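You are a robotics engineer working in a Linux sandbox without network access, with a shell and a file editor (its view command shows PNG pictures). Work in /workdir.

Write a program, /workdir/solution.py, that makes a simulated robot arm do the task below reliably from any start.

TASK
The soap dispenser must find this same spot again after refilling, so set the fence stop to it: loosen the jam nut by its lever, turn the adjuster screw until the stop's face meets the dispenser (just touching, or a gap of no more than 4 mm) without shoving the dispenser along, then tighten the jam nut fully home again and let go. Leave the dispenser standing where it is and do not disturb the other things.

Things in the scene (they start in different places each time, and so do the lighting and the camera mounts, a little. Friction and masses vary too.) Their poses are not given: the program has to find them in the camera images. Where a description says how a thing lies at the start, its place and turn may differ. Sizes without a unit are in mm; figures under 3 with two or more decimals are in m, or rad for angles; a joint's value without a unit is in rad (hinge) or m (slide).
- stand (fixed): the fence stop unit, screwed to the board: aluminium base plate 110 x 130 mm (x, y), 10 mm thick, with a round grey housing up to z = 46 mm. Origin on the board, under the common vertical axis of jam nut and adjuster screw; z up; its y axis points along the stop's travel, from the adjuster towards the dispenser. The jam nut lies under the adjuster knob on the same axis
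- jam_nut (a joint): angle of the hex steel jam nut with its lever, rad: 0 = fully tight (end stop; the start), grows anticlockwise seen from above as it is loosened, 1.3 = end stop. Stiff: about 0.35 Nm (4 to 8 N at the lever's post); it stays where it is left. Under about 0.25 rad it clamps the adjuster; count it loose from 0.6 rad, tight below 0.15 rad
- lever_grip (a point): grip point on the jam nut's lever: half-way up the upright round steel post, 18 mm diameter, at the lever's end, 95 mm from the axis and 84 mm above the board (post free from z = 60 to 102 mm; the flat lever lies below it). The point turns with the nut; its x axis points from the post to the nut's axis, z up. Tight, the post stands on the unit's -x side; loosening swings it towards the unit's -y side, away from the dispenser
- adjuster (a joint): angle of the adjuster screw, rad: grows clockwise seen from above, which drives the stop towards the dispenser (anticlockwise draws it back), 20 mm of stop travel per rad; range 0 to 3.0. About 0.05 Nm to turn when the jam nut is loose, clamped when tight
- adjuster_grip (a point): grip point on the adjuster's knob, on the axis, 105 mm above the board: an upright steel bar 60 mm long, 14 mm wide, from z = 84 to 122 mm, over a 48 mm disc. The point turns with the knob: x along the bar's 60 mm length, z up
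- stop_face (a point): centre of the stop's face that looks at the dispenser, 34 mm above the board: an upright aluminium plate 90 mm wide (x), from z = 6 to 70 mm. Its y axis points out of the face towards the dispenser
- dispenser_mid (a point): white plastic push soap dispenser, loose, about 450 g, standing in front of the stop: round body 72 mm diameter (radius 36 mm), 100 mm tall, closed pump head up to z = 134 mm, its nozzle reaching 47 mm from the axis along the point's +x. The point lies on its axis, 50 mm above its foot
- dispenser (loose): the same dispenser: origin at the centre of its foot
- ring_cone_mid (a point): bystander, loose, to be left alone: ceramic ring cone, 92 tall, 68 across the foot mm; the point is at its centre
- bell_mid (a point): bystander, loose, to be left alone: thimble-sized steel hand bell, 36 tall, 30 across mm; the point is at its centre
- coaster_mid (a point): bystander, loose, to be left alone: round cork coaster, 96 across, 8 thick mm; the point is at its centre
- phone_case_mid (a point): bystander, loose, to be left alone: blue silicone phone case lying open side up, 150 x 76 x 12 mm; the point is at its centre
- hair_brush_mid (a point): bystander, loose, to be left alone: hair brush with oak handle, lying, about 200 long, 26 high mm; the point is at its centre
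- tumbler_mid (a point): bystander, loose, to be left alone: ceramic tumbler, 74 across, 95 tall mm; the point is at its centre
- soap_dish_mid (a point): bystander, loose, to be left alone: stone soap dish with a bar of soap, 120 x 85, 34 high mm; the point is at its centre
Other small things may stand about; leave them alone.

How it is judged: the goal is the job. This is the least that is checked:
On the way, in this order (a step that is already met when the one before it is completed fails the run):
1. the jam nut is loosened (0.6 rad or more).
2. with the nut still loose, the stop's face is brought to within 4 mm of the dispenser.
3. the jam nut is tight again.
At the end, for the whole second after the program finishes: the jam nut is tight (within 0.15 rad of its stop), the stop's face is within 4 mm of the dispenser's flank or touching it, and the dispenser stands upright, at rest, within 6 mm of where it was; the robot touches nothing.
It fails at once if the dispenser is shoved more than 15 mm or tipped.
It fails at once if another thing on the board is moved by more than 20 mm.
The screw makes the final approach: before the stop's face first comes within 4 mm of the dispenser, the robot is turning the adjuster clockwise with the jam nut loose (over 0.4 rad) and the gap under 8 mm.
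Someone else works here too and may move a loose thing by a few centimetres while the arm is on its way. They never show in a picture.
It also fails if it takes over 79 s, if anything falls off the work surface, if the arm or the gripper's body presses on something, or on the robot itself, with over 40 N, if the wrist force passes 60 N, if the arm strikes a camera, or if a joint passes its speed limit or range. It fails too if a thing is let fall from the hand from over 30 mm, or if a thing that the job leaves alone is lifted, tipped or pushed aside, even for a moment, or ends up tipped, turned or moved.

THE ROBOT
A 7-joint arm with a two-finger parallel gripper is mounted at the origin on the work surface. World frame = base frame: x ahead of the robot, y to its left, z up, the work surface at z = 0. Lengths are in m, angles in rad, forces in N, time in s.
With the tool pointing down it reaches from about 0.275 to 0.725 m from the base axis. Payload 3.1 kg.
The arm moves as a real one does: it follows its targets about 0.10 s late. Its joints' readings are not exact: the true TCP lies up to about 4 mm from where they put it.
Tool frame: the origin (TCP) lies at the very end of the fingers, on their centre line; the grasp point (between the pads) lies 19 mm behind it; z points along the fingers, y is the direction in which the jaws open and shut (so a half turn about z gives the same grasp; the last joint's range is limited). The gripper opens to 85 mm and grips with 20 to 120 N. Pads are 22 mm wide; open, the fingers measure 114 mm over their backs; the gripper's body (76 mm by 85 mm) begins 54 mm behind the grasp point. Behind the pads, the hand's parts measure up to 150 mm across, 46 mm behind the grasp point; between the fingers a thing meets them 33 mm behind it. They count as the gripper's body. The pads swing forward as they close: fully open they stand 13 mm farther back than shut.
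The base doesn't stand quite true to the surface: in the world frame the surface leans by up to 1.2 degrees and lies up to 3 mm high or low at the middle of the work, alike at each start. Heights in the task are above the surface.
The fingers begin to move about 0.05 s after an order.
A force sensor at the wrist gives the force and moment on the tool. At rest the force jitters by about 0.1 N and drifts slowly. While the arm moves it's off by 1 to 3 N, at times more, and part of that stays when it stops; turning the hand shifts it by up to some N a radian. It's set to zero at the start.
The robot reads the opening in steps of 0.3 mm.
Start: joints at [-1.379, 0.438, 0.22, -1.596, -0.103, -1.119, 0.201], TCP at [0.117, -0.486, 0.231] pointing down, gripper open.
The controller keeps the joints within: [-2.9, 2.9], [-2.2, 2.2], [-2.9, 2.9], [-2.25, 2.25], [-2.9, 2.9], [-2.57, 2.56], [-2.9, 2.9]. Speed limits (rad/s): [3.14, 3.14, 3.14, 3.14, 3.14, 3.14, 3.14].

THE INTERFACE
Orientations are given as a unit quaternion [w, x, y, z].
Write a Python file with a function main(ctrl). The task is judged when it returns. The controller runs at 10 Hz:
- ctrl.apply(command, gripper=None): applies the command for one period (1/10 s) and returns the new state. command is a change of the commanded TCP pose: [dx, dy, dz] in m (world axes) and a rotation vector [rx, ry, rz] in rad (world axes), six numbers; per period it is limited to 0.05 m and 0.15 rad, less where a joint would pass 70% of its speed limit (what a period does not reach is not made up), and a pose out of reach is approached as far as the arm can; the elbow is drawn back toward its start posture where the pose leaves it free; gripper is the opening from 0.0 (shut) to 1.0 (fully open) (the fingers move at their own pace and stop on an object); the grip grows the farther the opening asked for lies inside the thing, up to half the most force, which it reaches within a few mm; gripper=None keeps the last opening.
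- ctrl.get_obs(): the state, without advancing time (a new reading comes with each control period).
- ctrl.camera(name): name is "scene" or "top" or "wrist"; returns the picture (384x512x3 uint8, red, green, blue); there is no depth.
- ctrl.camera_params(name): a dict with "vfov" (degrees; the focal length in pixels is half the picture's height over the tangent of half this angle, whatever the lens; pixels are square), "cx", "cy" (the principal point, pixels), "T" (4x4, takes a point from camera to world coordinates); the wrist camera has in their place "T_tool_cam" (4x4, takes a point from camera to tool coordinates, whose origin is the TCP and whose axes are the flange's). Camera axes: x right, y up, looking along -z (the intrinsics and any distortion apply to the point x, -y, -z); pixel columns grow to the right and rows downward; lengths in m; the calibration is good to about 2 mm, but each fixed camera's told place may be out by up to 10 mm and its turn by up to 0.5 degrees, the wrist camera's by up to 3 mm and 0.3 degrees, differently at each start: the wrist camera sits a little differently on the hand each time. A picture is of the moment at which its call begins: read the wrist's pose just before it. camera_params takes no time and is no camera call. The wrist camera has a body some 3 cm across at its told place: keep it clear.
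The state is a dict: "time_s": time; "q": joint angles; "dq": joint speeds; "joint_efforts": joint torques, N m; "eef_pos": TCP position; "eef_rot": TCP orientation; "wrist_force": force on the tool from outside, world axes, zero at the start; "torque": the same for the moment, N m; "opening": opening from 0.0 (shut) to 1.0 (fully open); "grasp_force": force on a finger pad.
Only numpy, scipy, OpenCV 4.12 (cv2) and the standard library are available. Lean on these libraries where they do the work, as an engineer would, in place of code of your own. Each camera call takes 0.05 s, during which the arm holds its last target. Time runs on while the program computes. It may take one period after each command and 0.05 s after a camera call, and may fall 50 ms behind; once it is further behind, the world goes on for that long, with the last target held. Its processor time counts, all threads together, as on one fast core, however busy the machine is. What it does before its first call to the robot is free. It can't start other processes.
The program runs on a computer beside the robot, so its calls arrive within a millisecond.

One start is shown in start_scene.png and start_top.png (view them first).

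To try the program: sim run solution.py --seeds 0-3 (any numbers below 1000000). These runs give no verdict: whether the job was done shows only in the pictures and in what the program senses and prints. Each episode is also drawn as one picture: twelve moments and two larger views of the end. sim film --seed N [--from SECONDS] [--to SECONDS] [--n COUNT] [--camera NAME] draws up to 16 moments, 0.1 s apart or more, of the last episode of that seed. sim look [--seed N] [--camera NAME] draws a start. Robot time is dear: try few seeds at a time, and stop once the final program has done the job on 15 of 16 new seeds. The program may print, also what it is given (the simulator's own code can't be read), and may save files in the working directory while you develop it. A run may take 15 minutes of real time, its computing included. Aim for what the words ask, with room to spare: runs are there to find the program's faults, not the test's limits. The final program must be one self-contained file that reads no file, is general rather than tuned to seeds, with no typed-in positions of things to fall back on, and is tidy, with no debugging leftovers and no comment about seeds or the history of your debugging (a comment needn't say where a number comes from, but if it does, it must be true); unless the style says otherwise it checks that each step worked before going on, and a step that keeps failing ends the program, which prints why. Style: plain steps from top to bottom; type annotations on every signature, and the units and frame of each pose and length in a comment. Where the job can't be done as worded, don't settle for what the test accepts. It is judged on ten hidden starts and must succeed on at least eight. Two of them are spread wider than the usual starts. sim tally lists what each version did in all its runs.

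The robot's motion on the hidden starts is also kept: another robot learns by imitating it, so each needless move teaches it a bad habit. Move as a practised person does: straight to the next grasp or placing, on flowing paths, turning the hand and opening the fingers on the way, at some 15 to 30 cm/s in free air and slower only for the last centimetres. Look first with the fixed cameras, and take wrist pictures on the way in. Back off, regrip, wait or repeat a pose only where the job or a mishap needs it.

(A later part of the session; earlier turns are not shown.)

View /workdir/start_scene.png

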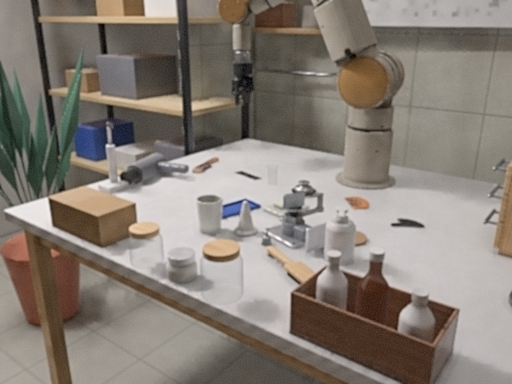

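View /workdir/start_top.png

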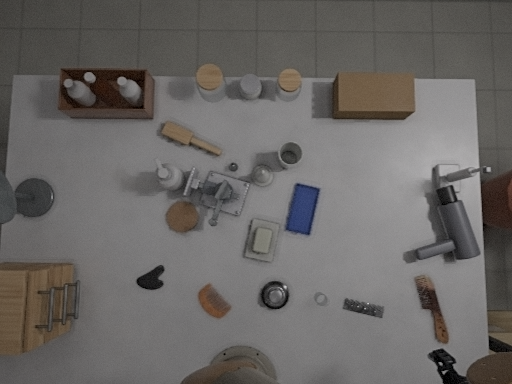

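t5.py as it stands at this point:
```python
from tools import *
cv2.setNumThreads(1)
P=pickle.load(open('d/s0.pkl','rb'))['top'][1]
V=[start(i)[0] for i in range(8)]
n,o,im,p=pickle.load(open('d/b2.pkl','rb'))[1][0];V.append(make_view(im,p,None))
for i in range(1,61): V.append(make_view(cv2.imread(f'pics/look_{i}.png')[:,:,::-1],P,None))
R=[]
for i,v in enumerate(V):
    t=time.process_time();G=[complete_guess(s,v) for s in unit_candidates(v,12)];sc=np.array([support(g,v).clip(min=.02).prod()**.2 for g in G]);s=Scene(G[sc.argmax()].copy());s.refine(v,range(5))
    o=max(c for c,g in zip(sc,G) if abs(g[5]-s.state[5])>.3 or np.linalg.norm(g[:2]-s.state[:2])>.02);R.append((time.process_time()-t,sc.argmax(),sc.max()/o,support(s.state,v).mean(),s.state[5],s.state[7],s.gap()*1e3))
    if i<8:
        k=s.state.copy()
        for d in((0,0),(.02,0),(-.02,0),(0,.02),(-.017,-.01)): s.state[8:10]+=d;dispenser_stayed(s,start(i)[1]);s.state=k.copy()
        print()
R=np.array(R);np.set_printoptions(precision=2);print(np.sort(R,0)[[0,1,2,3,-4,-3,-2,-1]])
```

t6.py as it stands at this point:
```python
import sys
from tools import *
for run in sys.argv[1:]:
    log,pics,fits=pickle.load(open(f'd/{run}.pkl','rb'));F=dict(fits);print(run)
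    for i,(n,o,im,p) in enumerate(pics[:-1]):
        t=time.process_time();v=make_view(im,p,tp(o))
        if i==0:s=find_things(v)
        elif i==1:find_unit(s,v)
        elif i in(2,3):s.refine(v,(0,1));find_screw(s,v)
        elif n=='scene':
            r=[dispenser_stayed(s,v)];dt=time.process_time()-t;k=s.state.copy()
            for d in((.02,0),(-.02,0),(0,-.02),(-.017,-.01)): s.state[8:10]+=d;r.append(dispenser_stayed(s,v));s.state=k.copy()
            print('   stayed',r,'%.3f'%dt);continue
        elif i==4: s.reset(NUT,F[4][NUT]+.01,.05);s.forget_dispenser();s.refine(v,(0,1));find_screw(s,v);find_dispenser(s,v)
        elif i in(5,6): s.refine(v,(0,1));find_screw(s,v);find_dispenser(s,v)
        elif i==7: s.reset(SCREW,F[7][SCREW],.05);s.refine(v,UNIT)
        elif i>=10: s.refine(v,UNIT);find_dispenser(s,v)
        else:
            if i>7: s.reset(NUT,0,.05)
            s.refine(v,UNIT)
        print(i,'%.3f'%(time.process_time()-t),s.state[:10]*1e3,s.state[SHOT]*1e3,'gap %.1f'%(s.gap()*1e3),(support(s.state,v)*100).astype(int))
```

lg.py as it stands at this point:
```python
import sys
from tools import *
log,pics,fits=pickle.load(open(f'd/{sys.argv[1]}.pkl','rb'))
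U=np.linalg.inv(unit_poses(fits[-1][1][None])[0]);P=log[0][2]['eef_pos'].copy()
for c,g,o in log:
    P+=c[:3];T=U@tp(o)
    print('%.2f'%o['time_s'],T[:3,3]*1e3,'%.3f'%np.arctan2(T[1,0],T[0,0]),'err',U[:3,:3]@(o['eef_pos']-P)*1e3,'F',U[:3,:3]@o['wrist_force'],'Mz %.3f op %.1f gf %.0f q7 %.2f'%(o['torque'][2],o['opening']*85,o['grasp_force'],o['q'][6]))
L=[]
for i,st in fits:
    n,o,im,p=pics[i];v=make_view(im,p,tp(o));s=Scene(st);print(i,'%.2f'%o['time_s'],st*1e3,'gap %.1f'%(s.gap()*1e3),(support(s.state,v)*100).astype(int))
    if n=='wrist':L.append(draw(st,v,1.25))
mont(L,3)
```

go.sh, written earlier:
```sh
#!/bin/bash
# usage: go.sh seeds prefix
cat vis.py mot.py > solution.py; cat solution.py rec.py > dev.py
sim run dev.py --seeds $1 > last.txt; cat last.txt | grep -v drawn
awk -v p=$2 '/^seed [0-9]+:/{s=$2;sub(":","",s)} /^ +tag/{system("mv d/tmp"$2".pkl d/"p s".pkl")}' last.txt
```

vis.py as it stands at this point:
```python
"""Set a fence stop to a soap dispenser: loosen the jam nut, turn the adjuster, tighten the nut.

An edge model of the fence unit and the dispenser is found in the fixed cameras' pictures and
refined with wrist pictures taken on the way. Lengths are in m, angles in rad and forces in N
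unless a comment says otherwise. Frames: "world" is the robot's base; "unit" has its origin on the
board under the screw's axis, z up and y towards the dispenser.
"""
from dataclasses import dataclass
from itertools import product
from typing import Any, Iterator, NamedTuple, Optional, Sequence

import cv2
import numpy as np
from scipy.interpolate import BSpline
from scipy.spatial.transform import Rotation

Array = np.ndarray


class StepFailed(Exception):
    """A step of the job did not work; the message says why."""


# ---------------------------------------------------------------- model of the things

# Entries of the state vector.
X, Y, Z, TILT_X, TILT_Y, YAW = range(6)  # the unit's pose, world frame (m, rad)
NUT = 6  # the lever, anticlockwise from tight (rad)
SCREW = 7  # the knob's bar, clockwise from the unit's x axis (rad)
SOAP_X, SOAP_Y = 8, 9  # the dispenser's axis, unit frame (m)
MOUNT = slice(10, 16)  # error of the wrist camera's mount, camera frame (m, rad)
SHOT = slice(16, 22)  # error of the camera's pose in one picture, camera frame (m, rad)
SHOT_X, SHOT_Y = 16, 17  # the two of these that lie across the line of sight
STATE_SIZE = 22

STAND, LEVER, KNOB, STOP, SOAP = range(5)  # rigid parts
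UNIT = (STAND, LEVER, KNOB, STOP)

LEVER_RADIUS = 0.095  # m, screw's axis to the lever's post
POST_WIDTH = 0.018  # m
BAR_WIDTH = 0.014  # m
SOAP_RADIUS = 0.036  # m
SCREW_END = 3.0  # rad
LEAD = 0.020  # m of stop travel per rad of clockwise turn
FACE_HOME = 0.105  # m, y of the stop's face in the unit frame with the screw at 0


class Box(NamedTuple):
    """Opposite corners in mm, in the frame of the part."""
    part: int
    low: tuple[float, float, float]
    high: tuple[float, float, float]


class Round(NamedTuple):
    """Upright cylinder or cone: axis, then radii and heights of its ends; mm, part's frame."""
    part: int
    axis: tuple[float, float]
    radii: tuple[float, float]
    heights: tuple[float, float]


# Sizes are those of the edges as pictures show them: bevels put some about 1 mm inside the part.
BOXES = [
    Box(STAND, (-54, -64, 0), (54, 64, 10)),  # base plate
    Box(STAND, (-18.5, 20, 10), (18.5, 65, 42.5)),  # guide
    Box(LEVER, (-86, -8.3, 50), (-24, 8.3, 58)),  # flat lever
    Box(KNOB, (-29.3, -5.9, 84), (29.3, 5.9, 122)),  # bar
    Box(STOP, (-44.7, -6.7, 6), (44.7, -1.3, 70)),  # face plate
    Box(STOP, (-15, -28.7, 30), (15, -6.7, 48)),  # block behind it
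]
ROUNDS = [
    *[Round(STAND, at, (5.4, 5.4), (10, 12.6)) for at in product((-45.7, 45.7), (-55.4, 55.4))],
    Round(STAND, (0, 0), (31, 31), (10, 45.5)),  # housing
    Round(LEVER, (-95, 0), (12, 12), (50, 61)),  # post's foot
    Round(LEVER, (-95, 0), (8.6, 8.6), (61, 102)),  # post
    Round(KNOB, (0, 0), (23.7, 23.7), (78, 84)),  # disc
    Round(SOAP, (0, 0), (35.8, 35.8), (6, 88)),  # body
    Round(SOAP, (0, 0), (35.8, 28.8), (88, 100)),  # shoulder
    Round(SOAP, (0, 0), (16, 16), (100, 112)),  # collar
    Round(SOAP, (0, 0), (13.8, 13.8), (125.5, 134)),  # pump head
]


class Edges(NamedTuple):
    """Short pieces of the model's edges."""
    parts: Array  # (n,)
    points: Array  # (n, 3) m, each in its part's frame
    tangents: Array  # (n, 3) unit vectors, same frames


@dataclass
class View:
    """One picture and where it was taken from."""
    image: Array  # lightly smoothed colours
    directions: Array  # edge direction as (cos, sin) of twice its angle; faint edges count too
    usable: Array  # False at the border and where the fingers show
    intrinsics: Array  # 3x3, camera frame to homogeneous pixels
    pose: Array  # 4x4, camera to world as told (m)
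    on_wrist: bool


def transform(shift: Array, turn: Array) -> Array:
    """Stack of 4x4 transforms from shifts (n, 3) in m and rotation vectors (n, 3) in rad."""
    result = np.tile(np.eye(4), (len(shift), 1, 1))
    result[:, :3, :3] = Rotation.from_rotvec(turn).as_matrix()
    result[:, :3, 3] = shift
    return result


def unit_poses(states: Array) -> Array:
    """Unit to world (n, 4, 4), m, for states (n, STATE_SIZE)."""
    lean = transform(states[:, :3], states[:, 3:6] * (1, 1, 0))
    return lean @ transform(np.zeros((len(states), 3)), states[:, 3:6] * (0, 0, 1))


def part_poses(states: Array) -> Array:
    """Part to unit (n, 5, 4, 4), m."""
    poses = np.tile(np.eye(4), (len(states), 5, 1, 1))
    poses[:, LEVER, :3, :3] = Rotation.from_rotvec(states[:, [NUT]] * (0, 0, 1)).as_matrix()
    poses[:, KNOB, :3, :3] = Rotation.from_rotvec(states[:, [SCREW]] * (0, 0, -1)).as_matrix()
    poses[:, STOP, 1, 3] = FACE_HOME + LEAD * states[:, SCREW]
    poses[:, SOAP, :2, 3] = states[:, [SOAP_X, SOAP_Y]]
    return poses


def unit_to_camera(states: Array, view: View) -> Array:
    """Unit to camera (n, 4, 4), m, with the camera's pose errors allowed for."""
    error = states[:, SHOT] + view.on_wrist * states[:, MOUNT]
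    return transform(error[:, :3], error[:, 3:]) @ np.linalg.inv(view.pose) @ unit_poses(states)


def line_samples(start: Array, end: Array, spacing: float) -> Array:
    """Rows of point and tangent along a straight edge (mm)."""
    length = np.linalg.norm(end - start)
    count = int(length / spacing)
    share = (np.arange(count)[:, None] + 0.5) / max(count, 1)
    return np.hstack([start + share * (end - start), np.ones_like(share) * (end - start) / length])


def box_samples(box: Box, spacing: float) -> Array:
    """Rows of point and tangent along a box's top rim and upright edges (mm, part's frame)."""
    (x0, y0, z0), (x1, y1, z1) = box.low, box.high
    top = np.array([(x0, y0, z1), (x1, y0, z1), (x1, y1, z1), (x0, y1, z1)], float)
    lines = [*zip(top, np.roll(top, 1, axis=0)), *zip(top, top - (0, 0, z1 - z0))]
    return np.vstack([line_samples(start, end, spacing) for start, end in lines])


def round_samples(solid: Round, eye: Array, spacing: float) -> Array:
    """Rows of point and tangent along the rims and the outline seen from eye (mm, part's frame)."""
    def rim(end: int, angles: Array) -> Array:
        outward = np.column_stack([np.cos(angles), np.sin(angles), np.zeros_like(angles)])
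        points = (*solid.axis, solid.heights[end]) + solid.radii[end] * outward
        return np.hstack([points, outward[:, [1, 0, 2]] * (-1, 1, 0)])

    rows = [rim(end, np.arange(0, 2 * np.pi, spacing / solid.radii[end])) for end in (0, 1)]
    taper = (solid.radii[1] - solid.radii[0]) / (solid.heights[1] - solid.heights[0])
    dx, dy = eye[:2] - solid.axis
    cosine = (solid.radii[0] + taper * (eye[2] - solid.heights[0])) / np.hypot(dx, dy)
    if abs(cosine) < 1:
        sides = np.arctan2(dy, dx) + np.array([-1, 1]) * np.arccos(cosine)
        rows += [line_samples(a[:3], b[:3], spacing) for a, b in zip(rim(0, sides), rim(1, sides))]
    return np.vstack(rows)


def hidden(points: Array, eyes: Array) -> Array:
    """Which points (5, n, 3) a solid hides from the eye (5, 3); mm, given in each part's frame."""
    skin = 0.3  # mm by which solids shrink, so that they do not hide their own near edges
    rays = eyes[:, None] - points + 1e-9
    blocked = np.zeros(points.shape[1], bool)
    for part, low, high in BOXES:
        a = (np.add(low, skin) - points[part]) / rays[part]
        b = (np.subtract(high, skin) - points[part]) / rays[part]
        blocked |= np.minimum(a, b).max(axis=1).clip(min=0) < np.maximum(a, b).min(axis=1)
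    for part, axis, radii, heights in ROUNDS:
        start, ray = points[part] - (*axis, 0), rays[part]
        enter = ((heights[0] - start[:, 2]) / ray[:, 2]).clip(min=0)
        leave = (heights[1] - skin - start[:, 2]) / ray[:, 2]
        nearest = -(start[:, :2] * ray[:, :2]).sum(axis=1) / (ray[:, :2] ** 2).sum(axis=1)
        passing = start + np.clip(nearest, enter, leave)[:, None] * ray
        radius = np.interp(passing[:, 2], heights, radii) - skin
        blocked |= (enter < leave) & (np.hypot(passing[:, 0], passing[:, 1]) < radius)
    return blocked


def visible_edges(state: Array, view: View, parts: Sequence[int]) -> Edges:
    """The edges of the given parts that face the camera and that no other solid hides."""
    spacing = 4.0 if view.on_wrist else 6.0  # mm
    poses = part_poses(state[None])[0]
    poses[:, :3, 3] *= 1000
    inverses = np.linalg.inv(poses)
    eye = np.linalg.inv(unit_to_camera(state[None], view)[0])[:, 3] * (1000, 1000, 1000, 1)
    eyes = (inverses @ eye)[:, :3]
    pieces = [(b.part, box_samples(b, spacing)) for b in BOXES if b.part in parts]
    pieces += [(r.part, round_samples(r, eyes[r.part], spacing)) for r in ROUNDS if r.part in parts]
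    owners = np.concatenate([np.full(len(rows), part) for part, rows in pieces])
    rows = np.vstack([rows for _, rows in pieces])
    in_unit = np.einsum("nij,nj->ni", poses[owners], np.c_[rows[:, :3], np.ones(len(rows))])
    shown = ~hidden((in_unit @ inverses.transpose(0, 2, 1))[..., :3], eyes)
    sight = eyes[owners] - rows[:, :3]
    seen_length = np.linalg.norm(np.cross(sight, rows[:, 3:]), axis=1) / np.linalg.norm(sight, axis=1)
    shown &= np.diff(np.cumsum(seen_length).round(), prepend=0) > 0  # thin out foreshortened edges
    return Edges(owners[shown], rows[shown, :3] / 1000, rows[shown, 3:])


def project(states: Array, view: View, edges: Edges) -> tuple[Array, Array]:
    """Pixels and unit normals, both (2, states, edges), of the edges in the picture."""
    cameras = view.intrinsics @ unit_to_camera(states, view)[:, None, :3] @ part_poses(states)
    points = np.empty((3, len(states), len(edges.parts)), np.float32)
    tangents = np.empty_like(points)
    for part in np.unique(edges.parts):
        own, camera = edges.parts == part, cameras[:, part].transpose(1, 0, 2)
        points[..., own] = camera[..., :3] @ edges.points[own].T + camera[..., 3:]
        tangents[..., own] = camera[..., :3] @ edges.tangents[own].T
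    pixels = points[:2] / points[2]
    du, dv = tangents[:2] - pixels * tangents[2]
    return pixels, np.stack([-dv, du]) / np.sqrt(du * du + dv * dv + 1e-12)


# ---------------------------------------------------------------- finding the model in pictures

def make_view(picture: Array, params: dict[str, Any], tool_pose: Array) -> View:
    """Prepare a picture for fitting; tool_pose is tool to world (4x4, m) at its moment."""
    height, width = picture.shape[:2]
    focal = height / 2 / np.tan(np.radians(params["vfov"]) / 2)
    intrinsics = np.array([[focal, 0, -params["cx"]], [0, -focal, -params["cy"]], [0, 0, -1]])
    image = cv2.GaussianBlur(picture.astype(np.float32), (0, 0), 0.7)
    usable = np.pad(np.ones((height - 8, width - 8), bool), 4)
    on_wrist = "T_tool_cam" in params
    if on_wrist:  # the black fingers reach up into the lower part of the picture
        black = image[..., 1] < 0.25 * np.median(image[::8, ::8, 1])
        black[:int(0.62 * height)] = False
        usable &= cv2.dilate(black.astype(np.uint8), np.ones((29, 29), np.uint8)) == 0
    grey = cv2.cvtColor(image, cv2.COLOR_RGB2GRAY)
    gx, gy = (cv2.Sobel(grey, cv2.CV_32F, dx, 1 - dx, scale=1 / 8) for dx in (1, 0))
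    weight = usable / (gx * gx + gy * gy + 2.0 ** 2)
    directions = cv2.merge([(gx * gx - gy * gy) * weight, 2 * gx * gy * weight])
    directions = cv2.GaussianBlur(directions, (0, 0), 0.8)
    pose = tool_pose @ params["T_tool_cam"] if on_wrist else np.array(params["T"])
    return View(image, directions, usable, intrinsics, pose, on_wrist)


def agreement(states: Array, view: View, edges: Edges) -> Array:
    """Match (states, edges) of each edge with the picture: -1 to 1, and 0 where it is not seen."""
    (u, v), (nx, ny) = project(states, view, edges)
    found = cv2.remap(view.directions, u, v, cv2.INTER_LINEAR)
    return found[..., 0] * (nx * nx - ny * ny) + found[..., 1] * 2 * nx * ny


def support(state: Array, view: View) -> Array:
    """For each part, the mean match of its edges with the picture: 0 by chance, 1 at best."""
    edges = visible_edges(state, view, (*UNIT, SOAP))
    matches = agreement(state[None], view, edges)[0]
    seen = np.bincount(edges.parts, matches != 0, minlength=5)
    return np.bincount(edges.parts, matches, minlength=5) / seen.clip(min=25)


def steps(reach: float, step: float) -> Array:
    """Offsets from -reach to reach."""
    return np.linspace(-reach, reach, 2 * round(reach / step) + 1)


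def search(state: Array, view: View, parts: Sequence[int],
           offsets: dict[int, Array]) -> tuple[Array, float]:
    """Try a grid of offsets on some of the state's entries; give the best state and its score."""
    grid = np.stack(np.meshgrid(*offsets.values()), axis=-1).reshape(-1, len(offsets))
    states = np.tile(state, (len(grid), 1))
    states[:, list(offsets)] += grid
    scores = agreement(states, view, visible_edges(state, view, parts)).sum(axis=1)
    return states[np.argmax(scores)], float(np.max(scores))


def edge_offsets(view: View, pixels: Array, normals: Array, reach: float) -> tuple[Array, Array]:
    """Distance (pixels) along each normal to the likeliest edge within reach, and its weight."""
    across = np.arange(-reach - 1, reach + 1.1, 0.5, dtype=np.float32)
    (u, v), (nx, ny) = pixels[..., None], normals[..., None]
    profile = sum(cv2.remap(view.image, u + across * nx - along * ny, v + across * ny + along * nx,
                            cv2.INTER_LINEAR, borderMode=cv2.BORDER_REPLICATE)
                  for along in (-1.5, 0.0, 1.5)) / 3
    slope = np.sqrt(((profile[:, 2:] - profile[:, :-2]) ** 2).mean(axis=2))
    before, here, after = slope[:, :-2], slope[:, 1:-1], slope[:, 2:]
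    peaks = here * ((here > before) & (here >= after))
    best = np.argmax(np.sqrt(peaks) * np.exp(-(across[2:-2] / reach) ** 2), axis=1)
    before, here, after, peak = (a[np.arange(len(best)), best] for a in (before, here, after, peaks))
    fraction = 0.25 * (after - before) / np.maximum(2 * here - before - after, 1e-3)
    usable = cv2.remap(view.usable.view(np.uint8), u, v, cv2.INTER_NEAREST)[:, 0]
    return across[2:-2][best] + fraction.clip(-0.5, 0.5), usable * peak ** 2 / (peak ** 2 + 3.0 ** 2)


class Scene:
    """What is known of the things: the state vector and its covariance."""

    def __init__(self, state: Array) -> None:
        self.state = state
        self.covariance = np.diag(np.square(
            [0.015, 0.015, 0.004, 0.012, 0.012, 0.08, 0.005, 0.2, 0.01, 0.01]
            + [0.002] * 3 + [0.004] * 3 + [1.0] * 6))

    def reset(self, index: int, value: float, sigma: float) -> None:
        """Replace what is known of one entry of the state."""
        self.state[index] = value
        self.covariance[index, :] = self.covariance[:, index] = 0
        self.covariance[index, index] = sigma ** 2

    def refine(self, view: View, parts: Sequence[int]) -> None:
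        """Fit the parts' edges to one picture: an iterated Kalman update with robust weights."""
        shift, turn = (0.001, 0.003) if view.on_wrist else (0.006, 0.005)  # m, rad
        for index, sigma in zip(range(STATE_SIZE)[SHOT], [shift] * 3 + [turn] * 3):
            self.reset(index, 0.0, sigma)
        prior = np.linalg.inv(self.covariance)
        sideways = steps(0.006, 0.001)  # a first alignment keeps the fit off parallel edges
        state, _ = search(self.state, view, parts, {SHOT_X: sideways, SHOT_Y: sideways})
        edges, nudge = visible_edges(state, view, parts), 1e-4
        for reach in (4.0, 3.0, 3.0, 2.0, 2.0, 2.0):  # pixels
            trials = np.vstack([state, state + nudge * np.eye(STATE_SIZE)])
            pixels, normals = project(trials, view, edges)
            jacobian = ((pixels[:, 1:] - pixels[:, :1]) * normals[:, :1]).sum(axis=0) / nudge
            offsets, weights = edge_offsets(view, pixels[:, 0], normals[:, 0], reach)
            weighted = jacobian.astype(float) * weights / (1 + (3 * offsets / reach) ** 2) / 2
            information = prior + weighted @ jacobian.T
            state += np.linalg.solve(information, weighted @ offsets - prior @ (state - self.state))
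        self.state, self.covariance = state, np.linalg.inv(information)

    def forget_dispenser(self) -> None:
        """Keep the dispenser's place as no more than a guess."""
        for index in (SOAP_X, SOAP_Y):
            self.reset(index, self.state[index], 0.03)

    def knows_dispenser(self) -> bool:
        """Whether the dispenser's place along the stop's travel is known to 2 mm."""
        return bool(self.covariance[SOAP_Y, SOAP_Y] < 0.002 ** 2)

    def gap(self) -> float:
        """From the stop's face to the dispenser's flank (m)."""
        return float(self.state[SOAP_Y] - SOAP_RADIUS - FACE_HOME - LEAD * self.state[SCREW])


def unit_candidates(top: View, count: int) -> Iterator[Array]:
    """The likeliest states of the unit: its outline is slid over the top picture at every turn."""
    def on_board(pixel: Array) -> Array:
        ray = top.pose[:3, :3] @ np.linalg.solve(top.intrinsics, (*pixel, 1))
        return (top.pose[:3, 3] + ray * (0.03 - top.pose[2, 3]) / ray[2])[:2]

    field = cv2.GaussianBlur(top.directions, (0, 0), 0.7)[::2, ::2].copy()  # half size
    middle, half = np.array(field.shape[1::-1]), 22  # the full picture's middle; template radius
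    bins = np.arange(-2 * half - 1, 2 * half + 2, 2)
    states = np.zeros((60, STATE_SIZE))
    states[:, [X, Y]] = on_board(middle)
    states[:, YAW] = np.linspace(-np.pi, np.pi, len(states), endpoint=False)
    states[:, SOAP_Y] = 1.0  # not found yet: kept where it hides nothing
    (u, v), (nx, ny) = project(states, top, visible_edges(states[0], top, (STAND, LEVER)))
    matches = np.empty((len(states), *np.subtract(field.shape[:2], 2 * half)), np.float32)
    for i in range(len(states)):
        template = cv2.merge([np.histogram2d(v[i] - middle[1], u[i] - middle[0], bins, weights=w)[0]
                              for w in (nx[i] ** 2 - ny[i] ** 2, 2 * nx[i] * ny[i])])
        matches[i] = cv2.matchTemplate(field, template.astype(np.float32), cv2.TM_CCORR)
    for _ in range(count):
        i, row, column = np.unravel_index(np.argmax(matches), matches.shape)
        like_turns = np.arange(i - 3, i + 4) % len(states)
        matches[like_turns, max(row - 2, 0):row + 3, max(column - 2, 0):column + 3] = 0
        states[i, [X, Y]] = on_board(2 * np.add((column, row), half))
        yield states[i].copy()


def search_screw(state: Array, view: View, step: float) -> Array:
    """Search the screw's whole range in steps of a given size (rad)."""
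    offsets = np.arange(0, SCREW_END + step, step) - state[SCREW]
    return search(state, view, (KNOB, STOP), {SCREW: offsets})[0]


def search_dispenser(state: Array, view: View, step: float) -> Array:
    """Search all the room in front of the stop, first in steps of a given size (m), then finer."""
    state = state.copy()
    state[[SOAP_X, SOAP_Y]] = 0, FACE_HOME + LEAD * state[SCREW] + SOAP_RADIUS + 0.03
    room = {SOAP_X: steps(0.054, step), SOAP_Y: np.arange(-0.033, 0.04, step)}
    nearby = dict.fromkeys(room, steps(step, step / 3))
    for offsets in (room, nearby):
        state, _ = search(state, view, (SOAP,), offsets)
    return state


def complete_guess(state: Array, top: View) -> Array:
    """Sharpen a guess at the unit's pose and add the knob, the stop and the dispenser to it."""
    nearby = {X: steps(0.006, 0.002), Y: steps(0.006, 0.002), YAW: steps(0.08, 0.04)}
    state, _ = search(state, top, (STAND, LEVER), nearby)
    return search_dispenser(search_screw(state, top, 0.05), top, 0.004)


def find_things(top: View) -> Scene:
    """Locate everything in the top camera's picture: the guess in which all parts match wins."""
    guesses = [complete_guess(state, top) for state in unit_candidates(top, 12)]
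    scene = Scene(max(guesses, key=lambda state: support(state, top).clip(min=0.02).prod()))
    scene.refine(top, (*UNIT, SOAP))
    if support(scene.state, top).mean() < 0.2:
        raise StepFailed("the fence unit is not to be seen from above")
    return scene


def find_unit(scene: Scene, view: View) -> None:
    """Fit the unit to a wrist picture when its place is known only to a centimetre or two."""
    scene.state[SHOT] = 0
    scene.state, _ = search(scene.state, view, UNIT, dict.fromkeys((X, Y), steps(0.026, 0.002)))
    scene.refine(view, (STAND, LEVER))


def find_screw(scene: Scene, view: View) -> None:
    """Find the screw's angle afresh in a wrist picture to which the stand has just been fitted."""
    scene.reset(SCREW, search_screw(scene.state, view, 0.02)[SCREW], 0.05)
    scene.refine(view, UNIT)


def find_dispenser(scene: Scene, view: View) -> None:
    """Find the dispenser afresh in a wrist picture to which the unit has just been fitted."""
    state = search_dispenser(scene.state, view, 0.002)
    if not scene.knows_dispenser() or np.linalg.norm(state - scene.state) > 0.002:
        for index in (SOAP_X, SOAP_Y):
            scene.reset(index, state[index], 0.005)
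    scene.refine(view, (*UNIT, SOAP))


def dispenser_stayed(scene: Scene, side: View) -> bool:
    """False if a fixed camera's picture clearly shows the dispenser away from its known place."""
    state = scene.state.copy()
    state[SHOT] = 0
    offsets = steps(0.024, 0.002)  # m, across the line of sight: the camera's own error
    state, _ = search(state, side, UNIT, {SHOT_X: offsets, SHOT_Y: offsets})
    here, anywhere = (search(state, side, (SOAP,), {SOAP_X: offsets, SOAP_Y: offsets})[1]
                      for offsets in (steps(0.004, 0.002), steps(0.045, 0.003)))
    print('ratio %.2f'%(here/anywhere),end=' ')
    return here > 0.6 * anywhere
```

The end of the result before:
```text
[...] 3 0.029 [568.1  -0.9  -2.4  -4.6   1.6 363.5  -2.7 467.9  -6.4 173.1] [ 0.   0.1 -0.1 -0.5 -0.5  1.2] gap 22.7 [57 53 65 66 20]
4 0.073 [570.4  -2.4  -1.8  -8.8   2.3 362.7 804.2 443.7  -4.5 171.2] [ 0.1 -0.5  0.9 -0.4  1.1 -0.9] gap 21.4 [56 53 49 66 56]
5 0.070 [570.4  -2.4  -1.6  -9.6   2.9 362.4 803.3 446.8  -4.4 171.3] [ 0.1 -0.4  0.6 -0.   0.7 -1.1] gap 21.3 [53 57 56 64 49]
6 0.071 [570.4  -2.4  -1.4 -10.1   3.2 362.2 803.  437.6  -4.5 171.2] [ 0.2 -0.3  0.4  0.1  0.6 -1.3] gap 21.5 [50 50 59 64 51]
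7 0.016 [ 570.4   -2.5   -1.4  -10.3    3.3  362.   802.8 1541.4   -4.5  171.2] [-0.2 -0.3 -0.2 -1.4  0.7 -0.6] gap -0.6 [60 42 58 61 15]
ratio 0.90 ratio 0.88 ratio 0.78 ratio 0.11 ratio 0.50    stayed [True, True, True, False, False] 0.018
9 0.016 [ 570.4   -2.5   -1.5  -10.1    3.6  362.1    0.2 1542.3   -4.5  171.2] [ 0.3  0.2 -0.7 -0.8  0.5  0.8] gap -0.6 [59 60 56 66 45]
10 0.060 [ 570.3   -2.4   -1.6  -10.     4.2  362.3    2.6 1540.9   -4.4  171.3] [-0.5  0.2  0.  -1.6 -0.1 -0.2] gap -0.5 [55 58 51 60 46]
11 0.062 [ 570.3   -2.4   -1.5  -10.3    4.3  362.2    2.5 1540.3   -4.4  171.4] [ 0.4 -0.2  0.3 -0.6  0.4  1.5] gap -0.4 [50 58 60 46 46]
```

```bash
cd /workdir; sed -i "/print('ratio/d" vis.py; cat >> t5.py <<'E'
L=[]
for i in np.argsort(R[:,3])[:4]:
    v=V[i];print(i,R[i]);s=find_things(v);L+=[draw(s.state,v,4,(480,400))]
    if len(L)==1:
        for c in unit_candidates(v,16): g=complete_guess(c,v);print(c[[0,1,5]]*1e3,g[[0,1,5,7]]*1e3,support(g,v))
mont(L,4)
E
OPENBLAS_NUM_THREADS=1 python3 t5.py
```

View /workdir/m.png

```text








[[ 0.35  0.    1.14  0.24 -0.49  0.1   2.75]
 [ 0.35  0.    1.3   0.28 -0.42  0.11  8.05]
 [ 0.36  0.    1.4   0.3  -0.41  0.11 12.27]
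 [ 0.36  0.    1.47  0.31 -0.41  0.12 12.43]
 [ 0.39  3.    3.36  0.43  0.36  0.78 32.21]
 [ 0.39  4.    3.4   0.44  0.38  0.78 32.38]
 [ 0.4   8.    3.45  0.44  0.39  0.91 32.66]
 [ 0.41 11.    3.59  0.44  0.4   1.24 33.13]]
8 [ 0.37 11.    1.4   0.24 -0.49  1.24 12.27]
[  381.91   -69.25 -1884.96] [  381.91   -65.25 -1964.96  1950.  ] [ 0.27  0.17  0.25 -0.06  0.38]
[ 902.59  524.96 1466.08] [ 904.59  528.96 1546.08    0.  ] [0.31 0.03 0.17 0.18 0.1 ]
[  904.76   449.56 -1675.52] [  908.76   453.56 -1595.52  3000.  ] [ 0.21 -0.02 -0.04  0.05  0.06]
[ 381.91  -69.25 1256.64] [ 381.91  -71.25 1256.64 1650.  ] [ 0.34 -0.13  0.2   0.    0.07]
[913.61 374.17   0.  ] [ 913.61  376.17   80.   2050.  ] [0.27 0.08 0.13 0.04 0.17]
[ 527.86   32.32 -209.44] [ 523.86   38.32 -289.44  450.  ] [0.27 0.05 0.3  0.47 0.32]
[  363.64   -57.19 -2094.4 ] [  369.64   -57.19 -2134.4    700.  ] [ 0.22  0.21  0.2  -0.14  0.28]
[  906.94   373.79 -1780.24] [  912.94   375.79 -1700.24  3000.  ] [0.21 0.24 0.27 0.11 0.07]
[ 519.89 -243.35 -104.72] [ 515.89 -241.35 -104.72 2950.  ] [0.08 0.17 0.11 0.05 0.36]
[  872.51   416.02 -1675.52] [  878.51   422.02 -1755.52  3000.  ] [0.19 0.16 0.09 0.01 0.07]
[  906.94   373.79 -3141.59] [  912.94   377.79 -3061.59     0.  ] [ 0.21 -0.03  0.1   0.34  0.27]
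[ 509.22   31.89 -523.6 ] [ 515.22   27.89 -483.6  1300.  ] [0.15 0.35 0.12 0.32 0.32]
[  456.09  -572.22 -1151.92] [  458.09  -576.22 -1231.92  2350.  ] [ 0.13  0.05  0.   -0.09  0.06]
[ 904.76  449.56 1570.8 ] [ 908.76  453.56 1530.8   750.  ] [ 0.23  0.16 -0.09  0.63  0.1 ]
[509.32  25.69   0.  ] [ 511.32   25.69   40.   1000.  ] [0.15 0.23 0.26 0.15 0.24]
[  865.39   434.47 -1361.36] [  869.39   428.47 -1321.36   750.  ] [ 0.14  0.23  0.04 -0.02  0.08]
2 [ 0.36  8.    1.14  0.28 -0.41  0.78 15.92]
40 [ 0.36  0.    1.72  0.3  -0.33  0.51 14.33]
27 [ 0.37  1.    1.47  0.31 -0.21  0.35 16.99]
```

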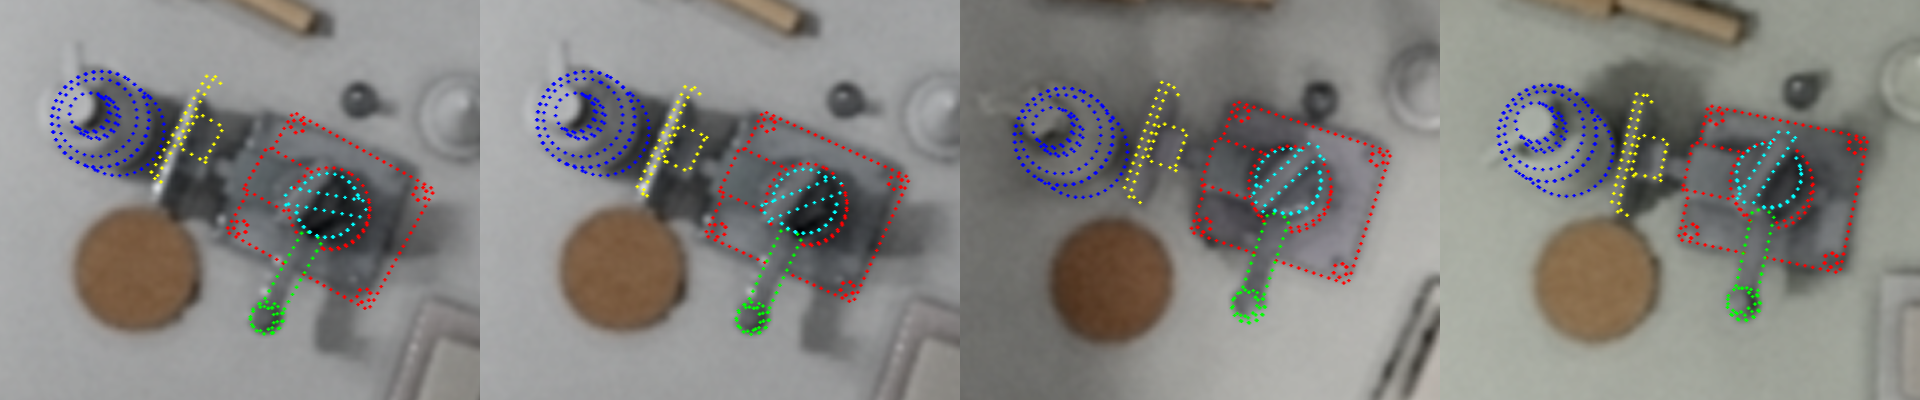

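```bash
cd /workdir; python3 - <<'E'
s=open('vis.py').read()
def rep(a,b):
    global s
    assert a in s,a
    s=s.replace(a,b)
a=s.index('    field = cv2.GaussianBlur(top');b=s.index('    states = np.zeros((60')
s=s[:a]+'''    middle = np.array(top.usable.shape[::-1]) // 2  # pixels
    left, upper = middle // 3  # the picture's rim lies outside the work area
    field = top.directions[upper:-upper, left:-left].copy()
    half = 40  # pixels, half the template's width
    bins = np.arange(-half - 0.5, half + 1)
'''+s[b:]
rep("on_board(2 * np.add((column, row), half))","on_board(np.add((left + column, upper + row), half))")
rep("np.arange(i - 3, i + 4)","np.arange(i - 2, i + 3)")
rep("max(row - 2, 0):row + 3, max(column - 2, 0):column + 3","max(row - 3, 0):row + 4, max(column - 3, 0):column + 4")
rep('''    state, _ = search(state, top, (STAND, LEVER), nearby)
    return''','''    for _ in range(2):
        state, _ = search(state, top, (STAND, LEVER), nearby)
    return''')
rep('''    scene.state, _ = search(scene.state, view, UNIT, dict.fromkeys((X, Y), steps(0.026, 0.002)))
''','''    for shifts, turns in ((steps(0.025, 0.0025), steps(0.08, 0.04)),
                          (steps(0.003, 0.001), steps(0.04, 0.02))):
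        scene.state, _ = search(scene.state, view, (STAND, LEVER), {X: shifts, Y: shifts, YAW: turns})
''')
open('vis.py','w').write(s)
E
export OPENBLAS_NUM_THREADS=1; python3 t5.py | grep . | cut -c1-120 | grep -v '\] \[' ; python3 t6.py a3 b0 b1 | grep -E '^(1|6) '; ./go.sh 2-5 c audit.py
```

```text
[[ 0.43  0.    1.33  0.31 -0.42  0.09  2.63]
 [ 0.43  0.    1.35  0.31 -0.41  0.1   8.97]
 [ 0.43  0.    1.41  0.32 -0.39  0.1  12.42]
 [ 0.43  0.    1.45  0.32 -0.34  0.11 14.47]
 [ 0.51  8.    2.91  0.43  0.37  0.69 31.21]
 [ 0.51  8.    3.39  0.44  0.38  0.7  32.28]
 [ 0.52  9.    3.51  0.44  0.39  0.75 32.44]
 [ 0.55 10.    3.73  0.44  0.4   0.8  33.17]]
27 [ 0.46  0.    2.1   0.31 -0.21  0.34 17.19]
40 [ 0.44  0.    1.84  0.31 -0.31  0.43 26.65]
38 [ 0.45  0.    1.83  0.32  0.31  0.67 19.46]
62 [ 0.47  0.    2.44  0.32  0.26  0.65 19.79]
1 0.043 [562.1  18.9  -0.1 -10.7  -8.1  63.7  -1.  566.1  -9.2 173.4] [-0.   0.  -0.1  1.   0.  -0. ] gap 21.1 [60 60 37  0  0]
6 0.067 [562.8  17.9  -0.4 -14.9  -5.1  65.8 780.4 536.9 -10.4 171.1] [ 0.2 -0.1 -0.1  0.4  0.4  0.6] gap 19.4 [58 53 46 72 63]
1 0.043 [ 521.2  -34.6   -2.3   -1.6   -2.3 -381.4   -0.2  457.5    9.8  178.9] [ 0.   0.  -0.   0.2  0.1  0.6] gap 28.8 [55 54 52 56  0]
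6 0.069 [ 523.5  -36.7   -3.    -5.9   -0.7 -380.4  775.6  459.3    8.1  178.5] [ 0.4  0.3 -0.3 -0.6  0.4  1. ] gap 28.4 [53 46 58 70 53]
1 0.050 [568.3   0.2   0.2  -2.9   5.7 367.8  -0.  468.8  -9.1 171.7] [ 0.   0.1 -0.1 -0.6  0.5  0.1] gap 21.3 [49 50 51 42 32]
6 0.071 [570.4  -2.1  -1.4  -9.9   4.  366.6 801.  437.1  -4.2 171.2] [ 0.1 -0.2  0.4 -0.1  0.7 -1.5] gap 21.4 [50 49 59 64 51]
seed 2: ran (21.63 s, 0.93 s of it while the program computed)
  peaks (forces smoothed over 0.04 s; joint_speed as a share of its limit): {'wrist_N': 40.6, 'joint_speed': 0.42}
  printed:
    soap [  1.85843816 174.9394508 ] screw 1.6237820123578908 gap 1.463810553086857
    audit soap [  2.09162712 174.95472481] gap 1.552985054985724
    audit soap [  2.0612165  174.95890151] gap 1.5986076885552494
    Done: gap 1.6 mm, jam nut at 0.00 rad.
    tag 90815 t 20.2833
seed 3: ran (20.91 s, 0.91 s of it while the program computed)
  peaks (forces smoothed over 0.04 s; joint_speed as a share of its limit): {'wrist_N': 35.34, 'joint_speed': 0.41}
  printed:
    soap [-10.29576301 171.31169048] screw 1.4359891823987858 gap 1.5919068315430294
    audit soap [-10.16268147 171.28252642] gap 1.613048957457782
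    audit soap [-10.13755924 171.30700813] gap 1.6696226997203503
    Done: gap 1.7 mm, jam nut at 0.00 rad.
    tag 16467 t 19.5583
seed 4: ran (20.82 s, 0.92 s of it while the program computed)
  peaks (forces smoothed over 0.04 s; joint_speed as a share of its limit): {'wrist_N': 43.11, 'joint_speed': 0.42}
  printed:
    soap [ -0.90757754 171.15159569] screw 1.4202100087843392 gap 1.7473955178216767
    audit soap [ -0.76150912 171.03514367] gap 1.6212735883709486
    audit soap [ -0.79871241 171.05340788] gap 1.6282502794499158
    Done: gap 1.6 mm, jam nut at -0.00 rad.
    tag 59591 t 19.475
seed 5: ran (21.64 s, 0.94 s of it while the program computed)
  peaks (forces smoothed over 0.04 s; joint_speed as a share of its limit): {'wrist_N': 36.67, 'joint_speed': 0.41}
  printed:
    soap [-10.78683677 171.07293418] screw 1.4259157136740046 gap 1.5546199060766757
    audit soap [-10.43717855 171.05107764] gap 1.6419176868158019
    audit soap [-10.54459959 171.02580964] gap 1.6353861198733013
    Done: gap 1.6 mm, jam nut at 0.00 rad.
    tag 60228 t 20.2917
4 run
```

```bash
cd /workdir; python3 lg.py c4 | grep -E 'gf [1-9]|op 2' | cut -c1-130; echo; python3 lg.py c2 | grep -E 'gf [1-9]' | cut -c1-130 | awk 'NR<16||NR>36'
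```

```text
4.43 [-96.3  -0.   71.1] 0.002 err [ 1.  -3.2  2.2] F [ 0.6 -0.   0. ] Mz -0.010 op 23.4 gf 0 q7 0.86
4.53 [-96.1   0.2  71.3] 0.002 err [ 1.1 -3.   2.4] F [-0.8  0.5  3.8] Mz 0.057 op 16.8 gf 44 q7 0.85
4.63 [-96.1   0.2  71.2] 0.004 err [ 1.1 -2.   2.3] F [-2.1  1.5  8.2] Mz 0.007 op 16.8 gf 45 q7 0.84
4.73 [-96.1  -0.6  71.3] 0.020 err [1.1 0.4 2.3] F [-2.1  1.6  8. ] Mz -0.149 op 16.8 gf 45 q7 0.82
4.83 [-96.1  -2.   71.2] 0.055 err [0.8 4.2 2.2] F [-4.7 -1.2 12.5] Mz -0.581 op 16.8 gf 45 q7 0.78
4.93 [-95.9  -8.2  70.9] 0.109 err [0.2 5.3 1.8] F [-10.3  -0.8  42.5] Mz -0.365 op 17.1 gf 49 q7 0.72
5.03 [-95.  -15.5  71. ] 0.187 err [-0.4  6.7  1.4] F [-9.5 -1.  40. ] Mz -0.405 op 17.1 gf 48 q7 0.63
5.13 [-93.2 -24.1  71.2] 0.277 err [-1.   6.9  1.2] F [-5.4 -0.1 30.6] Mz -0.350 op 17.1 gf 47 q7 0.54
5.23 [-90.5 -32.7  71.4] 0.370 err [-1.7  6.7  1. ] F [-2.9 -0.7 22.6] Mz -0.327 op 17.1 gf 47 q7 0.44
5.33 [-87.  -41.   71.5] 0.463 err [-2.5  6.3  0.9] F [-5.  -2.1 24.3] Mz -0.320 op 17.1 gf 47 q7 0.33
5.43 [-82.7 -49.   71.6] 0.556 err [-3.1  5.8  0.7] F [-9.  -3.4 26.5] Mz -0.284 op 17.1 gf 47 q7 0.23
5.53 [-77.9 -56.4  71.7] 0.645 err [-2.7  4.5  0.5] F [-4.4 -2.1 21.5] Mz -0.245 op 16.8 gf 47 q7 0.13
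5.63 [-73.8 -61.6  71.8] 0.719 err [-2.2  3.2  0.4] F [ 2.   1.3 12.1] Mz -0.348 op 16.8 gf 45 q7 0.05
5.73 [-70.6 -65.1  72.2] 0.770 err [-1.3  2.   0.6] F [  4.7   1.9 -10.5] Mz -0.404 op 16.8 gf 44 q7 -0.01
5.83 [-68.9 -66.9  72.3] 0.804 err [-0.4  0.9  0.9] F [  3.8  -0.7 -20.1] Mz -0.548 op 16.8 gf 43 q7 -0.05
5.93 [-67.  -68.7  73. ] 0.822 err [ 1.4 -0.9  1.6] F [ 0.8  0.2 -0.2] Mz 0.009 op 22.7 gf 0 q7 -0.08
8.79 [-0.4 -0.7 94.5] 2.452 err [ 0.6 -3.4  1.9] F [0.4 0.7 0.1] Mz 0.007 op 23.4 gf 0 q7 -1.64
8.89 [-0.  -0.5 94.9] 2.451 err [ 1.  -3.1  2.3] F [-0.2  0.6  0.8] Mz -0.017 op 13.2 gf 57 q7 -1.65
8.99 [ 0.  -0.5 94.8] 2.448 err [ 1.1 -3.1  2.3] F [-0.7  0.4  5.1] Mz 0.066 op 13.2 gf 57 q7 -1.65
9.09 [ 0.  -0.5 94.8] 2.435 err [ 1.1 -3.1  2.2] F [-1.   0.3  7.1] Mz 0.070 op 13.2 gf 58 q7 -1.65
9.19 [ 0.  -0.5 94.8] 2.397 err [ 1.1 -3.1  2.1] F [-1.4  0.3  6. ] Mz 0.073 op 13.2 gf 58 q7 -1.63
9.29 [ 0.  -0.5 94.8] 2.338 err [ 1.  -3.2  2.1] F [-0.4  0.3  5.1] Mz 0.079 op 13.2 gf 58 q7 -1.58
9.39 [-0.  -0.5 94.8] 2.259 err [ 1.  -3.2  2. ] F [-0.3  0.2  4.6] Mz 0.088 op 13.2 gf 57 q7 -1.52
9.49 [-0.  -0.5 94.8] 2.170 err [ 1.  -3.2  2. ] F [-0.2 -0.2  3.8] Mz 0.070 op 13.2 gf 57 q7 -1.45
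9.59 [-0.1 -0.6 94.8] 2.087 err [ 1.  -3.2  1.9] F [-0.6 -1.3  3.9] Mz 0.078 op 13.2 gf 57 q7 -1.39
9.69 [-0.1 -0.6 94.8] 2.011 err [ 0.9 -3.2  1.9] F [-0.1 -1.6  4. ] Mz 0.083 op 13.2 gf 57 q7 -1.33
9.79 [-0.1 -0.6 94.8] 1.944 err [ 0.9 -3.2  1.8] F [-0.5 -2.2  4.3] Mz 0.084 op 13.2 gf 57 q7 -1.27
9.89 [-0.1 -0.6 94.7] 1.887 err [ 0.9 -3.2  1.8] F [-1.8 -2.6  4.7] Mz 0.068 op 13.2 gf 57 q7 -1.23
9.99 [-0.1 -0.6 94.7] 1.838 err [ 0.9 -3.2  1.7] F [-2.  -2.4  5.2] Mz 0.084 op 13.2 gf 57 q7 -1.19
10.09 [-0.1 -0.6 94.7] 1.798 err [ 0.9 -3.1  1.7] F [-2.4 -2.7  4.7] Mz 0.081 op 13.2 gf 57 q7 -1.16
10.19 [-0.1 -0.6 94.7] 1.766 err [ 1.  -3.   1.6] F [-2.8 -2.7  4.6] Mz 0.071 op 13.2 gf 57 q7 -1.13
10.29 [-0.1 -0.6 94.7] 1.743 err [ 1.  -3.   1.6] F [-3.2 -3.5  4.1] Mz 0.073 op 13.2 gf 57 q7 -1.12
10.39 [-0.1 -0.6 94.7] 1.731 err [ 1.1 -2.9  1.6] F [-2.4 -3.3  3.1] Mz 0.080 op 13.2 gf 57 q7 -1.11
12.59 [-66.5 -67.6  71.1] 1.288 err [ 1.5 -2.8  2.5] F [0.7 0.4 0.2] Mz -0.002 op 23.4 gf 0 q7 -0.83
12.69 [-67.2 -67.9  71.1] 1.288 err [ 0.8 -3.1  2.5] F [-3.1  1.6 11.1] Mz 0.052 op 17.1 gf 45 q7 -0.83
12.79 [-67.2 -67.9  71.1] 1.285 err [ 1.8 -4.1  2.4] F [-2.8 -0.4 11.2] Mz 0.137 op 17.1 gf 45 q7 -0.83
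12.89 [-67.5 -67.6  71.2] 1.271 err [ 3.8 -6.1  2.3] F [ 0.1 -1.2  1.9] Mz 0.346 op 17.1 gf 45 q7 -0.81
12.99 [-69.9 -65.   71.2] 1.234 err [ 4.8 -7.4  2.4] F [ 1.  -1.  -3.4] Mz 0.331 op 16.8 gf 44 q7 -0.78
13.09 [-73.6 -60.8  71.1] 1.176 err [ 5.6 -9.2  2.3] F [ 0.9 -0.6 -1.8] Mz 0.339 op 16.8 gf 44 q7 -0.72
13.19 [-78.3 -54.7  71. ] 1.097 err [  5.6 -10.6   2.2] F [3.5 0.9 0.8] Mz 0.290 op 16.8 gf 45 q7 -0.64
13.29 [-83.1 -47.1  70.9] 1.006 err [  4.8 -11.1   2.1] F [5.8 2.1 0.5] Mz 0.215 op 16.8 gf 45 q7 -0.55
13.39 [-87.  -39.1  70.8] 0.913 err [  3.9 -11.5   2. ] F [1.7 0.1 3.3] Mz 0.236 op 16.8 gf 45 q7 -0.46
13.49 [-90.2 -31.   70.7] 0.820 err [  3.1 -11.3   1.8] F [-0.7 -1.9  6.8] Mz 0.236 op 16.8 gf 45 q7 -0.37
13.59 [-92.5 -23.2  70.6] 0.736 err [  2.2 -10.4   1.7] F [-0.7 -2.   5.4] Mz 0.208 op 16.8 gf 45 q7 -0.28
13.69 [-93.9 -16.6  70.5] 0.665 err [ 1.5 -9.4  1.6] F [-0.2 -2.3  4.7] Mz 0.214 op 16.8 gf 45 q7 -0.21
13.79 [-94.7 -11.1  70.5] 0.606 err [ 1.1 -8.4  1.5] F [ 0.1 -3.8  3.7] Mz 0.253 op 16.8 gf 45 q7 -0.15
13.89 [-95.1  -6.9  70.4] 0.561 err [ 0.8 -7.4  1.4] F [ 0.4 -3.2  3.5] Mz 0.258 op 16.8 gf 45 q7 -0.10
13.99 [-95.3  -4.   70.4] 0.529 err [ 0.7 -6.3  1.4] F [ 0.1 -3.4  3.6] Mz 0.270 op 16.8 gf 45 q7 -0.06
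14.09 [-95.3  -2.3  70.5] 0.506 err [ 0.6 -6.1  1.4] F [ 1.  -2.1 -2. ] Mz 0.405 op 16.8 gf 45 q7 -0.04
14.19 [-95.3  -1.3  70.5] 0.487 err [ 0.6 -6.4  1.5] F [ 0.  -1.2 -7.1] Mz 0.582 op 16.8 gf 44 q7 -0.02
14.29 [-95.4   0.3  70.5] 0.469 err [ 0.5 -6.3  1.5] F [ 2.7 -8.2 -8.2] Mz 0.641 op 16.8 gf 44 q7 0.01
14.39 [-95.1   2.5  70.6] 0.451 err [ 0.8 -4.1  1.6] F [ 1.5  0.7 -0.3] Mz 0.009 op 22.9 gf 0 q7 0.03

4.57 [-98.4  -0.8  70.5] 0.001 err [ 1.3 -2.9  1.9] F [-1.6 -0.3  3.6] Mz 0.023 op 16.8 gf 43 q7 0.96
4.67 [-98.4  -0.8  70.4] 0.004 err [ 1.3 -1.9  1.9] F [-2.8  0.7  7.9] Mz -0.030 op 16.8 gf 44 q7 0.94
4.77 [-98.4  -1.4  70.4] 0.019 err [1.3 0.6 1.8] F [-3.8  1.3  7.9] Mz -0.220 op 16.8 gf 44 q7 0.92
4.87 [-98.4  -2.9  70.4] 0.054 err [1.1 4.4 1.7] F [-6.2 -2.3 14.4] Mz -0.677 op 16.8 gf 45 q7 0.88
4.97 [-98.1  -8.9  70.1] 0.108 err [0.6 5.6 1.2] F [-10.   -2.7  41.9] Mz -0.512 op 16.8 gf 48 q7 0.82
5.07 [-97.2 -16.5  70.2] 0.185 err [0.  6.9 0.8] F [-7.6 -2.6 34.1] Mz -0.536 op 16.8 gf 47 q7 0.74
5.17 [-95.4 -25.   70.3] 0.275 err [-0.6  7.   0.6] F [-3.5 -2.9 22.2] Mz -0.535 op 16.8 gf 46 q7 0.64
5.27 [-92.7 -33.6  70.4] 0.367 err [-1.5  6.7  0.4] F [-0.9 -1.8 15.4] Mz -0.552 op 16.8 gf 45 q7 0.54
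5.37 [-89.3 -42.   70.4] 0.460 err [-2.4  6.3  0.2] F [-1.8 -2.  12.2] Mz -0.595 op 16.8 gf 45 q7 0.43
5.47 [-85.1 -50.   70.3] 0.553 err [-3.2  5.7  0.1] F [-4.8 -5.1 16.2] Mz -0.612 op 16.8 gf 45 q7 0.33
5.57 [-80.3 -57.5  70.3] 0.641 err [-2.9  4.2 -0.2] F [-5.8 -5.2 17.1] Mz -0.545 op 16.8 gf 45 q7 0.23
5.67 [-76.  -63.1  70.3] 0.714 err [-2.   2.7 -0.4] F [ 0.  -3.7 12.7] Mz -0.582 op 16.8 gf 45 q7 0.15
5.77 [-73.  -66.6  70.4] 0.766 err [-1.2  1.5 -0.4] F [ 3.9 -1.7  1.7] Mz -0.682 op 16.8 gf 43 q7 0.08
5.87 [-71.2 -68.4  70.6] 0.800 err [-0.2  0.4 -0.2] F [  4.   -3.7 -18.7] Mz -0.822 op 16.8 gf 42 q7 0.04
9.11 [-0.3 -0.7 94.8] 2.862 err [ 1.2 -3.4  2. ] F [-2.5 -0.7 -0.6] Mz 0.047 op 13.2 gf 54 q7 -1.98
13.51 [-68.6 -64.9  70.9] 1.255 err [ 1.9 -2.4  2.1] F [0.7 0.2 5.7] Mz 0.021 op 16.8 gf 43 q7 -0.75
13.61 [-68.7 -64.9  70.8] 1.252 err [ 2.9 -3.5  2. ] F [ 1.1 -0.3  9. ] Mz 0.116 op 16.8 gf 44 q7 -0.74
13.71 [-68.7 -64.8  70.8] 1.235 err [ 5.1 -6.   1.9] F [ 0.  -0.3  8.9] Mz 0.397 op 16.8 gf 44 q7 -0.72
13.81 [-71.1 -62.2  70.9] 1.195 err [ 6.4 -7.9  1.9] F [0.8 1.3 6.4] Mz 0.432 op 16.8 gf 43 q7 -0.69
13.91 [-74.9 -57.5  70.8] 1.131 err [  7.2 -10.    1.8] F [ 4.3  4.1 10.4] Mz 0.475 op 16.8 gf 44 q7 -0.62
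14.01 [-79.6 -50.8  70.8] 1.046 err [  6.9 -11.6   1.7] F [ 4.1  2.4 11.1] Mz 0.458 op 16.8 gf 44 q7 -0.54
14.11 [-84.  -42.8  70.8] 0.949 err [  6.1 -12.3   1.6] F [ 0.3  0.6 17.1] Mz 0.438 op 16.8 gf 44 q7 -0.44
14.21 [-87.7 -34.3  70.8] 0.851 err [  5.1 -12.3   1.4] F [-1.2  0.  15.9] Mz 0.413 op 16.8 gf 44 q7 -0.35
14.31 [-90.5 -25.8  70.8] 0.760 err [  4.  -11.3   1.2] F [ 0.   0.6 13.7] Mz 0.353 op 16.8 gf 44 q7 -0.25
14.41 [-92.2 -18.6  70.9] 0.681 err [  3.3 -10.3   1.1] F [ 0.4 -1.3 12.7] Mz 0.360 op 16.8 gf 44 q7 -0.17
14.51 [-93.2 -12.6  70.9] 0.616 err [ 2.7 -9.2  1. ] F [ 0.1 -1.7 11.2] Mz 0.376 op 16.8 gf 44 q7 -0.10
14.61 [-93.6  -8.   70.9] 0.567 err [ 2.4 -8.1  0.9] F [ 0.4 -1.5 10.4] Mz 0.393 op 16.8 gf 44 q7 -0.05
14.71 [-93.8  -4.8  70.9] 0.531 err [ 2.3 -7.   0.8] F [ 0.8 -1.5  9. ] Mz 0.409 op 16.8 gf 43 q7 -0.01
14.81 [-93.9  -3.   70.9] 0.508 err [ 2.2 -6.6  0.7] F [ 1.  -1.1  5.3] Mz 0.506 op 16.8 gf 43 q7 0.02
14.91 [-93.9  -2.2  71. ] 0.487 err [ 2.2 -7.2  0.7] F [ 1.8  0.6 -0.9] Mz 0.750 op 16.8 gf 43 q7 0.04
15.01 [-93.9  -0.2  71.1] 0.469 err [ 2.1 -6.7  0.9] F [  7.   -5.4 -11.7] Mz 0.726 op 16.8 gf 42 q7 0.06
15.11 [-93.9  -0.2  71.1] 0.456 err [ 1.7 -8.   0.9] F [  7.3 -10.  -10. ] Mz 0.800 op 16.8 gf 43 q7 0.08
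```

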